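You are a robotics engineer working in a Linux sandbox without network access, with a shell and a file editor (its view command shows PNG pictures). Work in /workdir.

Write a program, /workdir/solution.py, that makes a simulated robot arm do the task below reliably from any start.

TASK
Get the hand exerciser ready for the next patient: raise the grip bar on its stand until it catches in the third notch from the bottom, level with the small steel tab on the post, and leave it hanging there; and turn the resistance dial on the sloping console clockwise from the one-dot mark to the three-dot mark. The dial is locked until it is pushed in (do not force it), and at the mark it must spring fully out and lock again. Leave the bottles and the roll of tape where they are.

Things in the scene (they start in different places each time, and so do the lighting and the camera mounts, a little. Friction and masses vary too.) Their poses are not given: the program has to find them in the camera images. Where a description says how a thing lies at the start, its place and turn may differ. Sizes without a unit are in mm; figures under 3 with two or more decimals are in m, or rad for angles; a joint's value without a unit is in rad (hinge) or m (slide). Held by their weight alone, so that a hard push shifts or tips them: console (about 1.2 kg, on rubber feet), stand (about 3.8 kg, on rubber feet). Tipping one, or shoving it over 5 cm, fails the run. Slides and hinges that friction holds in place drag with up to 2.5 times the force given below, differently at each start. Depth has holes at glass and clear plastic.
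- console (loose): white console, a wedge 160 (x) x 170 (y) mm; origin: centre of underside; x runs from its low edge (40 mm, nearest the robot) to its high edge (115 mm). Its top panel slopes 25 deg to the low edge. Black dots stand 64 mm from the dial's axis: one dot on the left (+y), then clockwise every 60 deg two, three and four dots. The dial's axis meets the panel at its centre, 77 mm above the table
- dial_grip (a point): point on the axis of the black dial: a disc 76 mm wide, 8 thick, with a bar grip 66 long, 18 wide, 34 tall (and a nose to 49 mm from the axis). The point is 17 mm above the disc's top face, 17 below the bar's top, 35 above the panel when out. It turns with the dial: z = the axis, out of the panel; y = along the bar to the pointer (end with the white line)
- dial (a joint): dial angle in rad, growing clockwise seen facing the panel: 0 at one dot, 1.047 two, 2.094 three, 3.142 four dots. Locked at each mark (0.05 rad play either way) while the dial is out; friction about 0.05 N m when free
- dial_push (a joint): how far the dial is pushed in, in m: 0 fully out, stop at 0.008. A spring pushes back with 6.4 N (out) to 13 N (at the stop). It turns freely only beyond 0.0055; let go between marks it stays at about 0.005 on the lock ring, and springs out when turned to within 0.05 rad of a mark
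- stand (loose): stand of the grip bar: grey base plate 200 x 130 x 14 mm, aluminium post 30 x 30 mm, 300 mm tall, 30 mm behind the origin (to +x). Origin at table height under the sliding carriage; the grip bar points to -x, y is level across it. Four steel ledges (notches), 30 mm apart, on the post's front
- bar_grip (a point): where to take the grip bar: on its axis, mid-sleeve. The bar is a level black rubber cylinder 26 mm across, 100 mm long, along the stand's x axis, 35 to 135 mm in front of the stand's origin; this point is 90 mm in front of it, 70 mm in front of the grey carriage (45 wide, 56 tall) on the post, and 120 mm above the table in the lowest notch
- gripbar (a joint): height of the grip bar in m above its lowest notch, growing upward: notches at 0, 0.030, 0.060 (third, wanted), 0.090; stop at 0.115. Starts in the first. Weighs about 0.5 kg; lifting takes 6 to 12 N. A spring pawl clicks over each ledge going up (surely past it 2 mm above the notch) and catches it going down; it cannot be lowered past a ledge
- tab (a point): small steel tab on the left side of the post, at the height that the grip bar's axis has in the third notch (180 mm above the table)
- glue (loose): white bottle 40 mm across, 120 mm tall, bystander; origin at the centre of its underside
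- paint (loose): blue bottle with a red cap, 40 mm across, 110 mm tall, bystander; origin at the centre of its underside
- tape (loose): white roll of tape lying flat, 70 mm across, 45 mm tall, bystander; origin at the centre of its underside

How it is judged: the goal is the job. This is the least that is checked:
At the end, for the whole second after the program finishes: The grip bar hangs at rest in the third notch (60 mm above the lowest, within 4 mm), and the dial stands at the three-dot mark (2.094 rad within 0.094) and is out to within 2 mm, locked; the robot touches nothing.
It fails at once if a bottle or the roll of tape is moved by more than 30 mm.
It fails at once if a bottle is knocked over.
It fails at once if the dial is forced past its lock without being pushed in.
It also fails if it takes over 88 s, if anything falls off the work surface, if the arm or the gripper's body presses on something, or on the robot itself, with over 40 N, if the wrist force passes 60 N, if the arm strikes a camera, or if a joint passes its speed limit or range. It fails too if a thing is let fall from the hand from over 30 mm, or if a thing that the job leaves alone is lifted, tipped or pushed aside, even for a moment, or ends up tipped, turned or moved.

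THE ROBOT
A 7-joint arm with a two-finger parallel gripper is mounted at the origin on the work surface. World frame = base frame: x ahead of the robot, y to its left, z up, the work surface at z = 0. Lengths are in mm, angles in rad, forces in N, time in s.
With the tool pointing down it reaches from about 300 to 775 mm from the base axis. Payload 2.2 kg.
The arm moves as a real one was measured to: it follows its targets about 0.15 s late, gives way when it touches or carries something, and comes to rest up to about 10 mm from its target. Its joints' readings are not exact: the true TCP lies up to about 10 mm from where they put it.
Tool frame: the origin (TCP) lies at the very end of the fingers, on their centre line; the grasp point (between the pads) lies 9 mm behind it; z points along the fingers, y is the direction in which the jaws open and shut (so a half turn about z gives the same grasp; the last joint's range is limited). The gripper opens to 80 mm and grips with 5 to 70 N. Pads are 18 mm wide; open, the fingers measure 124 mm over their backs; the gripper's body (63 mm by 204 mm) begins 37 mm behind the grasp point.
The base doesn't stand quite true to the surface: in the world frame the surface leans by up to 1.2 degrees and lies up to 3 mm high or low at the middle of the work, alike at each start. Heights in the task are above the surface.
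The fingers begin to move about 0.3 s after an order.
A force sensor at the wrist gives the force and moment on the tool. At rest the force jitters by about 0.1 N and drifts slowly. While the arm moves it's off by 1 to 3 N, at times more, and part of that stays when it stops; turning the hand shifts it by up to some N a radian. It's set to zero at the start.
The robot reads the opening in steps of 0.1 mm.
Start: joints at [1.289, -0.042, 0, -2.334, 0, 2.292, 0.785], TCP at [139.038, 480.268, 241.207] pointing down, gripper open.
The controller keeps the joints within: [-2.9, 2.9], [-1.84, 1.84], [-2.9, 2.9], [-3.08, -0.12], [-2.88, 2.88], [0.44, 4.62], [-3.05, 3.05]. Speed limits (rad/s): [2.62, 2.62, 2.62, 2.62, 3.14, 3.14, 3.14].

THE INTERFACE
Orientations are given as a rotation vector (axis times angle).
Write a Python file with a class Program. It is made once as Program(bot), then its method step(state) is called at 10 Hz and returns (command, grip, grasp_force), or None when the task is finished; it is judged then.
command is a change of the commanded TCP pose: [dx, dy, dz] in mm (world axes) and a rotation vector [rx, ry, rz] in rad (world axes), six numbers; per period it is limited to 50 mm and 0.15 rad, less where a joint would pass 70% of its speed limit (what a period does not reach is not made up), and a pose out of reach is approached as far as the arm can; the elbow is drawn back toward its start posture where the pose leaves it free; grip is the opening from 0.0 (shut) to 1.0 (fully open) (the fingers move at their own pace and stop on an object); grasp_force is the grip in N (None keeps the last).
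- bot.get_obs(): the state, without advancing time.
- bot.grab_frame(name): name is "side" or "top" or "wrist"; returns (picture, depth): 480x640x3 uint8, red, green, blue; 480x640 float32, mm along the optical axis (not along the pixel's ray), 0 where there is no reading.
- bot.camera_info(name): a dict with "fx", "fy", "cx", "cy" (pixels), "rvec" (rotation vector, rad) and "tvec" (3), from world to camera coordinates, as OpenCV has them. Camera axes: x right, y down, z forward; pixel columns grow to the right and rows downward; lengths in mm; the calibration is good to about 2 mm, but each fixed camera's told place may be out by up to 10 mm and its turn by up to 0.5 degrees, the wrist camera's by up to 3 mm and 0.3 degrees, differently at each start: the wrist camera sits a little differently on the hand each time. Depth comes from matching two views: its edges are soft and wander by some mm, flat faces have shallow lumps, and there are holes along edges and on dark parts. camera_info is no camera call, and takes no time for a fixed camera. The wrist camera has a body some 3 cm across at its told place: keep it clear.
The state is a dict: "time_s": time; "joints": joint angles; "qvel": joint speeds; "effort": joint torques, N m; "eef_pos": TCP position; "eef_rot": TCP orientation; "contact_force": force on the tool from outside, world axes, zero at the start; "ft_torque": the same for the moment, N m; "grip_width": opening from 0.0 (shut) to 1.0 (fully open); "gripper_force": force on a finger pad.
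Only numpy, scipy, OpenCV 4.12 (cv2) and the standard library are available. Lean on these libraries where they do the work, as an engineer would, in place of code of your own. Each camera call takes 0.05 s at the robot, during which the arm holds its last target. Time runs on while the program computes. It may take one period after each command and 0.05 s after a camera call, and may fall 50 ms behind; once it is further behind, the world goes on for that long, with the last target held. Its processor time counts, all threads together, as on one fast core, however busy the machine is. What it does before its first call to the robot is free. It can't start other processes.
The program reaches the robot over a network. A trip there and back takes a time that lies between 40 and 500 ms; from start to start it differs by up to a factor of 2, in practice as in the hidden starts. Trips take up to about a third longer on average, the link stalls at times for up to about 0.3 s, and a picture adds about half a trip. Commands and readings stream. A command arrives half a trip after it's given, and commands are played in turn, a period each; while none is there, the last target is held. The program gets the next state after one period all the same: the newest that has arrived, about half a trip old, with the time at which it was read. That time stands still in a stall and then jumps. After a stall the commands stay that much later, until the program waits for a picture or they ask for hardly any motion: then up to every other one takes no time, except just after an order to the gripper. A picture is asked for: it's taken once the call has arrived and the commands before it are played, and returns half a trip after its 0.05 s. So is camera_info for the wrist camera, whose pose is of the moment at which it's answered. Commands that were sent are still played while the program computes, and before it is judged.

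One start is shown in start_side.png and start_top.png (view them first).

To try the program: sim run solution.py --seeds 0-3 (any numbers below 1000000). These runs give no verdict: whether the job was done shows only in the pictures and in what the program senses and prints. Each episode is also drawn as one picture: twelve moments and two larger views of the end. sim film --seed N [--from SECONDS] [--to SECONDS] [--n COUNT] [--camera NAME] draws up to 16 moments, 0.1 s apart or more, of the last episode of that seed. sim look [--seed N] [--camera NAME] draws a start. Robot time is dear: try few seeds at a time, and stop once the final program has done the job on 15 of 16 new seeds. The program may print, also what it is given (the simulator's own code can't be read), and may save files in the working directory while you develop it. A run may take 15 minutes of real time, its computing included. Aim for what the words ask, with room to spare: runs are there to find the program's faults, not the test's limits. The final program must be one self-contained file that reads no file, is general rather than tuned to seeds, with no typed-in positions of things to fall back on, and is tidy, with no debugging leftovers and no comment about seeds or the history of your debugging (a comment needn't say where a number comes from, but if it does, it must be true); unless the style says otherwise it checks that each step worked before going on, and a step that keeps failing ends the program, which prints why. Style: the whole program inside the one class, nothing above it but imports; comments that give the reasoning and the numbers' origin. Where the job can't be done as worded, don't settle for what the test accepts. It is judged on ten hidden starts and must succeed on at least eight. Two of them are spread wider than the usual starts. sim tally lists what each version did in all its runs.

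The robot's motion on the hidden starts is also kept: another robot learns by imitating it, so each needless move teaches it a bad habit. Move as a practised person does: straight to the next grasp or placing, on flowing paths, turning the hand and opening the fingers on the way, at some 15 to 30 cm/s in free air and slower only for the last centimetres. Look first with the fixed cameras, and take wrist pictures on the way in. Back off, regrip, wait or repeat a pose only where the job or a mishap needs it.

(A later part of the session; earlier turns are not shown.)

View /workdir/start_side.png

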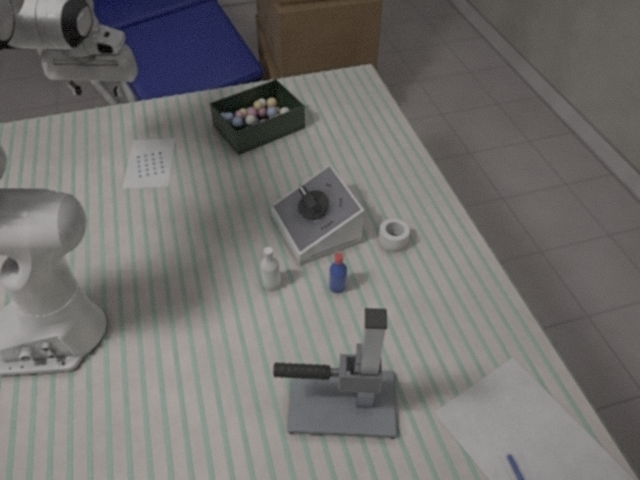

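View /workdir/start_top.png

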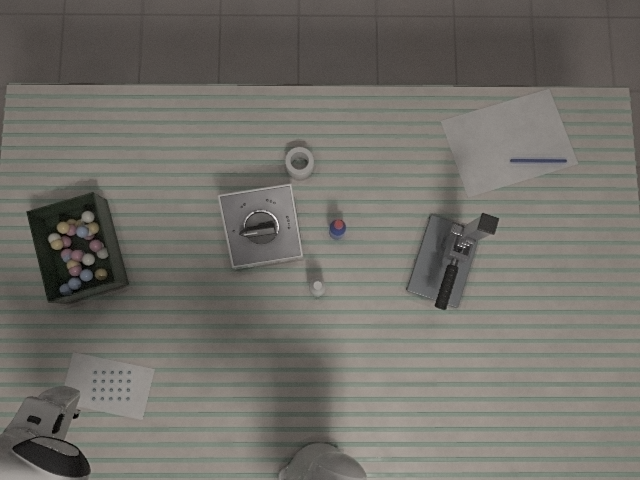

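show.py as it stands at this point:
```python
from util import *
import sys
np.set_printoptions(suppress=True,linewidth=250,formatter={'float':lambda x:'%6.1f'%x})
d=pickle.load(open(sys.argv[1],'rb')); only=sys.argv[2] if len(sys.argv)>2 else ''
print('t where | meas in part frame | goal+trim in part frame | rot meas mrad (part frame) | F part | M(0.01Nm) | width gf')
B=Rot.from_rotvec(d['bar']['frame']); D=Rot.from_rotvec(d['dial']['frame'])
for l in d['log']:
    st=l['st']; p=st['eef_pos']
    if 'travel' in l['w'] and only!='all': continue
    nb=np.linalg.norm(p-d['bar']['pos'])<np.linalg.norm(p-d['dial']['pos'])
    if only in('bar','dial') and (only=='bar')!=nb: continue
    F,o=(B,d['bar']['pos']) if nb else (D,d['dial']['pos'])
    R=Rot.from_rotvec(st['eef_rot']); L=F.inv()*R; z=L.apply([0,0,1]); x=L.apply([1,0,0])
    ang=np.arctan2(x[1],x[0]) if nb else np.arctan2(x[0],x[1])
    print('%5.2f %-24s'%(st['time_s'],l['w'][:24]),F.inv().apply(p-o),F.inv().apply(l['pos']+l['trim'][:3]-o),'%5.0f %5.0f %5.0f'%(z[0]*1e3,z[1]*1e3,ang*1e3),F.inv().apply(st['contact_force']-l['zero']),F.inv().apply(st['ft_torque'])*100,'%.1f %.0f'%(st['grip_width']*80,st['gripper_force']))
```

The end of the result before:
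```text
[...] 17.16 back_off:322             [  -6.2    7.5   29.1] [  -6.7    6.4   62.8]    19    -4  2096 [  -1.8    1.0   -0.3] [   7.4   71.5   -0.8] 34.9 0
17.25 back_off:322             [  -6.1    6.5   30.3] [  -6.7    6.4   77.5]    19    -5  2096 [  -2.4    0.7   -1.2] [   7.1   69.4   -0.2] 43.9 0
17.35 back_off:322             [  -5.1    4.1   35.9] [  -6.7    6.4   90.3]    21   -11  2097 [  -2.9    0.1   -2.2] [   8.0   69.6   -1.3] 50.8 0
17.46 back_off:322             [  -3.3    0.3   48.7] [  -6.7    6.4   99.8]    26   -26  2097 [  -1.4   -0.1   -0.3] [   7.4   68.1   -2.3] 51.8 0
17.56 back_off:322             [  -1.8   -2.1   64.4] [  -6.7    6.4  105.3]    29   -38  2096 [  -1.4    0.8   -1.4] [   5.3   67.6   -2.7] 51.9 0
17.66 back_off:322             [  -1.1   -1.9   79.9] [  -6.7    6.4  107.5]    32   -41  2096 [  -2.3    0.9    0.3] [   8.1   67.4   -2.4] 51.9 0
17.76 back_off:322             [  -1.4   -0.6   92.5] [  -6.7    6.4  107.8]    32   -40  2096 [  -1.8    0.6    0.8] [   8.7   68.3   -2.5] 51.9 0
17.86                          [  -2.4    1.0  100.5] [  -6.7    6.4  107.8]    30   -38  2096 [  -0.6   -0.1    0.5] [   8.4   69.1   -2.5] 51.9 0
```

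View /workdir/m.png

```bash
cd /workdir; python3 show.py $(ls data/r_* | tail -2|head -1) dial | cut -c1-190
```

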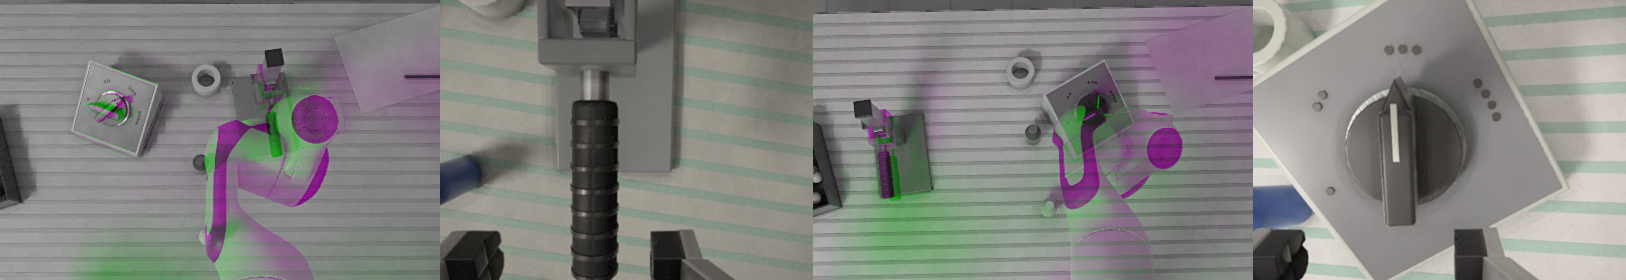

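```text
t where | meas in part frame | goal+trim in part frame | rot meas mrad (part frame) | F part | M(0.01Nm) | width gf
 2.76 grasp:284                [ -12.7    0.5  115.3] [  -3.2    6.1  103.3]   -47   -21    18 [  -0.2    1.5   -1.1] [   1.7   57.7   -0.5] 51.9 0
 2.99 grasp:284                [ -10.6    2.4  112.6] [  -0.5    7.2   90.4]   -39   -21    18 [  -0.1    0.1    0.3] [   2.3   60.9   -0.5] 51.9 0
 3.09 grasp:284                [ -10.0    2.5  112.5] [   1.0    7.8   77.5]   -37   -21    17 [  -0.2    1.3    0.8] [   2.7   62.2   -0.8] 51.9 0
 3.19 grasp:284                [  -8.9    2.1  109.2] [   1.1    8.0   64.7]   -31   -17    14 [   0.1   -0.1    1.7] [   1.6   64.1   -0.3] 51.9 0
 3.29 grasp:284                [  -7.6    1.0   99.5] [   1.1    8.3   53.2]   -21   -12    10 [   0.0    0.2    0.5] [  -0.1   64.0   -0.9] 51.9 0
 3.39 grasp:284                [  -6.9    0.0   85.8] [   1.2    8.8   44.0]   -13    -8     6 [  -0.5   -0.5    1.1] [  -1.7   65.5    0.5] 51.9 0
 3.49 grasp:284                [  -6.4   -0.3   71.3] [   1.5    9.5   37.5]    -8    -9     3 [  -0.6    1.1   -0.6] [  -1.5   67.4   -0.4] 51.9 0
 3.59 grasp:284                [  -5.8    0.2   58.7] [   1.8   10.0   33.9]    -3   -10    -0 [  -0.8    0.6    0.2] [  -0.1   67.7   -0.1] 51.9 0
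 3.69 grasp:284                [  -4.9    1.2   48.9] [   1.9   10.5   32.5]     2   -12    -3 [  -0.1   -0.3   -0.0] [  -0.3   68.3   -0.5] 51.9 0
 3.79 grasp:284                [  -3.9    2.5   42.1] [   1.9   10.8   32.3]     6   -12    -5 [   0.1   -0.1    0.0] [   0.0   67.9   -0.0] 51.9 0
 3.89 grasp:303                [  -3.0    3.8   38.1] [   1.8   11.0   32.3]     9   -11    -6 [   0.0    0.0    0.0] [   0.5   68.0   -0.5] 51.9 0
 3.99 grasp:303                [  -2.2    4.8   36.5] [   1.6   11.0   32.3]    10   -10    -7 [   0.0    0.0    0.0] [   0.2   68.9   -0.3] 51.9 0
 4.09 grasp:303                [  -1.7    5.5   36.4] [   1.3   11.0   32.3]    11    -9    -6 [   0.0    0.0    0.0] [   0.5   69.5   -0.7] 51.9 0
 4.19 grasp:303                [  -1.5    5.9   36.6] [   1.1   10.9   32.3]    11    -8    -6 [   0.0    0.0    0.0] [   0.8   68.9   -0.2] 51.9 0
 4.29 grasp:303                [  -1.6    6.0   36.5] [   0.8   10.8   32.3]    11    -7    -6 [   0.0    0.0    0.0] [  -0.0   68.5    0.4] 50.4 0
 4.39 grasp:303                [  -1.6    6.0   36.4] [   0.8   10.8   32.3]    10    -7    -5 [  -0.0   -0.1   -0.1] [  -0.7   68.9    0.1] 42.1 0
 4.49 grasp:303                [  -1.7    6.0   36.3] [   0.8   10.8   32.3]    10    -6    -5 [  -0.1    0.0   -0.2] [  -1.4   68.4    0.5] 32.3 0
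 4.59 grasp:303                [  -2.1    6.1   36.1] [   0.8   10.8   32.3]     9    -6    -5 [  -2.9   -0.4   -2.2] [  -8.5  133.7    0.9] 22.4 2
 4.69 push_and_turn:184>slide: [  -3.5    6.3   35.4] [   0.8   10.8   31.5]     7    -6    -6 [  -2.5   -1.2    5.2] [ -19.2  138.6    7.0] 17.6 50
 4.79 push_and_turn:184>slide: [  -3.6    6.4   35.4] [   0.8   10.8   26.7]     7    -6    -6 [  -1.9   -1.9    4.0] [ -40.5  125.6    7.1] 17.6 50
 4.89 push_and_turn:184>slide: [  -3.6    6.4   35.4] [   0.8   10.8   21.1]     7    -6    -6 [  -1.8   -1.8    4.0] [ -41.7  122.4    7.4] 17.6 50
 4.99 push_and_turn:184>slide: [  -3.5    6.3   35.4] [   0.8   10.8   15.7]     7    -6    -6 [  -2.1   -1.7    4.6] [ -36.1  133.5    7.5] 17.6 50
 5.09 push_and_turn:184>slide: [  -3.6    6.2   35.1] [   0.8   10.8   11.9]     6    -6    -6 [  -1.4   -0.4    5.9] [ -13.3  108.7    8.6] 17.6 50
 5.19 push_and_turn:184>slide: [  -3.7    6.1   33.4] [   0.8   10.8   10.1]     7    -4    -5 [  -1.1   -1.1    7.5] [  -8.7  109.6    8.6] 17.6 50
 5.29 push_and_turn:184>slide: [  -3.7    6.1   30.0] [   0.8   10.8    9.9]     6    -3    -4 [  -1.0   -0.9    9.5] [ -23.5  116.1    8.8] 17.6 50
 5.39 push_and_turn:192>turn:2 [  -3.7    6.1   27.0] [   0.3   10.1   11.3]     6    -3    -3 [  -4.1   -5.2   28.8] [-130.8  169.8    8.1] 17.6 50
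 5.49 push_and_turn:192>turn:2 [  -3.5    6.3   27.0] [   0.2    9.9   11.1]     6    -3    -1 [  -2.3   -2.9   14.8] [ -73.4  145.3    9.3] 17.6 50
 5.59 push_and_turn:192>turn:2 [  -3.5    6.2   27.0] [   0.0    9.7   11.0]     6    -2     0 [  -2.9   -2.8   14.9] [ -72.6  148.0    9.3] 17.6 50
 5.69 push_and_turn:192>turn:2 [  -3.4    6.2   27.0] [  -0.1    9.5   10.8]     5    -2     4 [  -3.1   -2.6   15.0] [ -71.4  158.1   10.4] 17.6 50
 5.79 push_and_turn:192>turn:2 [  -3.3    6.2   27.0] [  -0.2    9.3   10.7]     2    -1    26 [  -2.6   -2.3   14.8] [ -52.5  143.7   11.4] 17.6 50
 5.89 push_and_turn:192>turn:2 [  -3.2    6.3   26.9] [  -0.3    8.9   10.6]    -3     2    81 [  -2.1   -4.2   15.8] [ -90.5  113.4   14.7] 17.6 50
 5.99 push_and_turn:192>turn:2 [  -3.0    6.3   26.8] [  -0.3    8.8   10.5]    -8     5   163 [  -1.8   -1.7   15.4] [ -84.8   94.5   14.4] 17.6 50
 6.09 push_and_turn:192>turn:2 [  -2.7    6.4   26.6] [  -0.3    8.6   10.4]   -11     6   258 [  -1.7   -2.2   15.3] [ -96.4   79.8   14.4] 17.6 50
 6.19 push_and_turn:192>turn:2 [  -2.7    6.5   26.6] [  -0.3    8.2   10.4]   -12     6   359 [  -1.7   -4.0   16.6] [-105.0   76.3   13.8] 17.6 50
 6.29 push_and_turn:192>turn:2 [  -2.7    6.5   26.7] [  -0.4    7.7   10.4]   -13     6   462 [  -1.9   -4.6   17.5] [-105.6   72.2   13.6] 17.6 50
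 6.39 push_and_turn:192>turn:2 [  -2.7    6.5   26.7] [  -0.5    7.4   10.4]   -14     7   565 [  -1.5   -3.4   16.6] [-106.2   68.5   13.4] 17.6 50
 6.49 push_and_turn:192>turn:2 [  -2.8    6.6   26.7] [  -0.6    7.1   10.3]   -14     8   669 [  -2.5   -3.2   16.3] [-103.5   64.9   12.3] 17.6 50
 6.59 push_and_turn:192>turn:2 [  -2.8    6.6   26.8] [  -0.7    6.8   10.3]   -15     9   774 [  -1.5   -3.3   16.2] [-102.1   60.4   11.9] 17.6 50
 6.69 push_and_turn:192>turn:2 [  -2.8    6.7   26.8] [  -0.6    6.7   10.3]   -15    10   878 [   1.2   -1.8   16.6] [-101.8   56.2   12.3] 17.6 50
 6.79 push_and_turn:192>turn:2 [  -2.8    6.8   26.9] [  -0.6    6.4   10.3]   -16    11   983 [  -0.4   -3.0   16.7] [-101.0   54.4   13.0] 17.6 50
 6.89 push_and_turn:192>turn:2 [  -2.8    6.8   26.9] [  -0.6    6.2   10.3]   -17    11  1087 [   0.8   -2.7   18.2] [-101.2   52.3   12.0] 17.6 50
 6.99 push_and_turn:192>turn:2 [  -2.8    6.9   26.9] [  -0.6    6.0   10.4]   -18    12  1192 [   0.7   -2.5   17.4] [-101.3   52.3   11.7] 17.6 50
 7.09 push_and_turn:192>turn:2 [  -2.8    7.0   26.9] [  -0.6    5.9   10.4]   -18    13  1297 [   0.1   -1.9   18.1] [ -97.4   50.6   12.1] 17.6 50
 7.19 push_and_turn:192>turn:2 [  -2.8    7.1   27.0] [  -0.6    5.8   10.4]   -19    14  1401 [   0.9   -1.7   18.0] [ -92.7   47.7   11.4] 17.6 50
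 7.29 push_and_turn:192>turn:2 [  -2.8    7.2   27.0] [  -0.6    5.6   10.4]   -19    15  1506 [   0.2   -2.3   16.6] [ -88.8   44.5   10.7] 17.6 50
 7.39 push_and_turn:192>turn:2 [  -2.7    7.3   27.0] [  -0.7    5.5   10.4]   -19    17  1611 [   1.5   -1.3   18.3] [ -81.3   39.4   10.0] 17.6 50
 7.49 push_and_turn:192>turn:2 [  -2.7    7.3   27.1] [  -0.7    5.4   10.4]   -19    18  1716 [   1.8   -1.0   17.4] [ -72.9   34.4    9.7] 17.6 50
 7.59 push_and_turn:192>turn:2 [  -2.7    7.4   27.1] [  -0.7    5.4   10.4]   -19    20  1820 [   1.9   -1.1   15.7] [ -64.6   28.9    8.9] 17.6 50
 7.69 push_and_turn:192>turn:2 [  -2.6    7.5   27.1] [  -0.6    5.4   10.4]   -18    21  1918 [   1.8   -1.0   16.5] [ -60.5   24.5    7.3] 17.6 50
 7.79 push_and_turn:192>turn:2 [  -2.6    7.6   27.2] [  -0.6    5.3   10.3]   -17    21  1996 [   2.3   -0.8   16.2] [ -59.6   26.7    6.4] 17.6 50
 7.89 push_and_turn:192>turn:2 [  -2.5    7.7   27.2] [  -0.5    5.3   10.3]   -16    21  2045 [   2.3   -0.8   15.9] [ -55.1   35.3    5.8] 17.6 50
 7.99 push_and_turn:199>slide: [  -2.5    7.7   27.2] [  -0.5    5.3   11.1]   -16    22  2070 [   1.5   -1.8   15.2] [ -50.8   34.8    5.7] 17.6 50
 8.09 push_and_turn:199>slide: [  -2.5    7.8   27.2] [  -0.5    5.3   15.9]   -16    22  2084 [   1.8   -0.9   15.1] [ -50.0   37.1    6.2] 17.6 50
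 8.19 push_and_turn:199>slide: [  -2.5    7.8   27.2] [  -0.5    5.3   21.5]   -15    21  2091 [   2.0   -1.5   14.9] [ -60.3   34.3    6.2] 17.6 50
 8.29 push_and_turn:199>slide: [  -2.5    7.9   27.2] [  -0.5    5.3   27.1]   -13    19  2093 [   1.9   -3.0   15.3] [ -81.7   41.5    7.5] 17.6 50
 8.39 push_and_turn:199>slide: [  -2.5    8.0   27.3] [  -0.5    5.3   32.6]   -10    16  2093 [   1.3   -3.6   13.6] [ -77.8   60.9    6.8] 17.6 50
 8.49 push_and_turn:199>slide: [  -2.4    8.2   27.5] [  -0.5    5.3   36.4]    -7    13  2093 [   0.3   -4.2   11.2] [ -86.2   86.8    5.4] 17.6 50
 8.59 push_and_turn:199>slide: [  -2.3    8.2   29.1] [  -0.5    5.3   38.2]    -4    12  2093 [  -1.4   -3.7    9.2] [ -69.0  126.5    4.0] 17.6 50
 8.69 push_and_turn:199>slide: [  -2.3    8.2   32.3] [  -0.5    5.3   38.4]    -3    13  2093 [  -1.0   -3.6    7.4] [ -66.0  122.5    4.2] 17.6 50
 8.79 release:314              [  -2.3    8.2   35.4] [  -0.5    5.3   38.4]    -1    14  2094 [  -0.1   -1.9    4.9] [ -42.4  119.0    2.6] 17.6 50
 8.89 release:314              [  -2.7    7.9   35.6] [  -0.5    5.3   38.4]     1    11  2093 [   2.4   -0.9    0.3] [   7.9   53.7    2.4] 17.6 50
 8.99 release:314              [  -2.8    7.9   35.6] [  -0.5    5.3   38.4]     3     9  2093 [   2.6   -1.4    1.1] [   3.7   56.3    2.3] 17.6 50
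```

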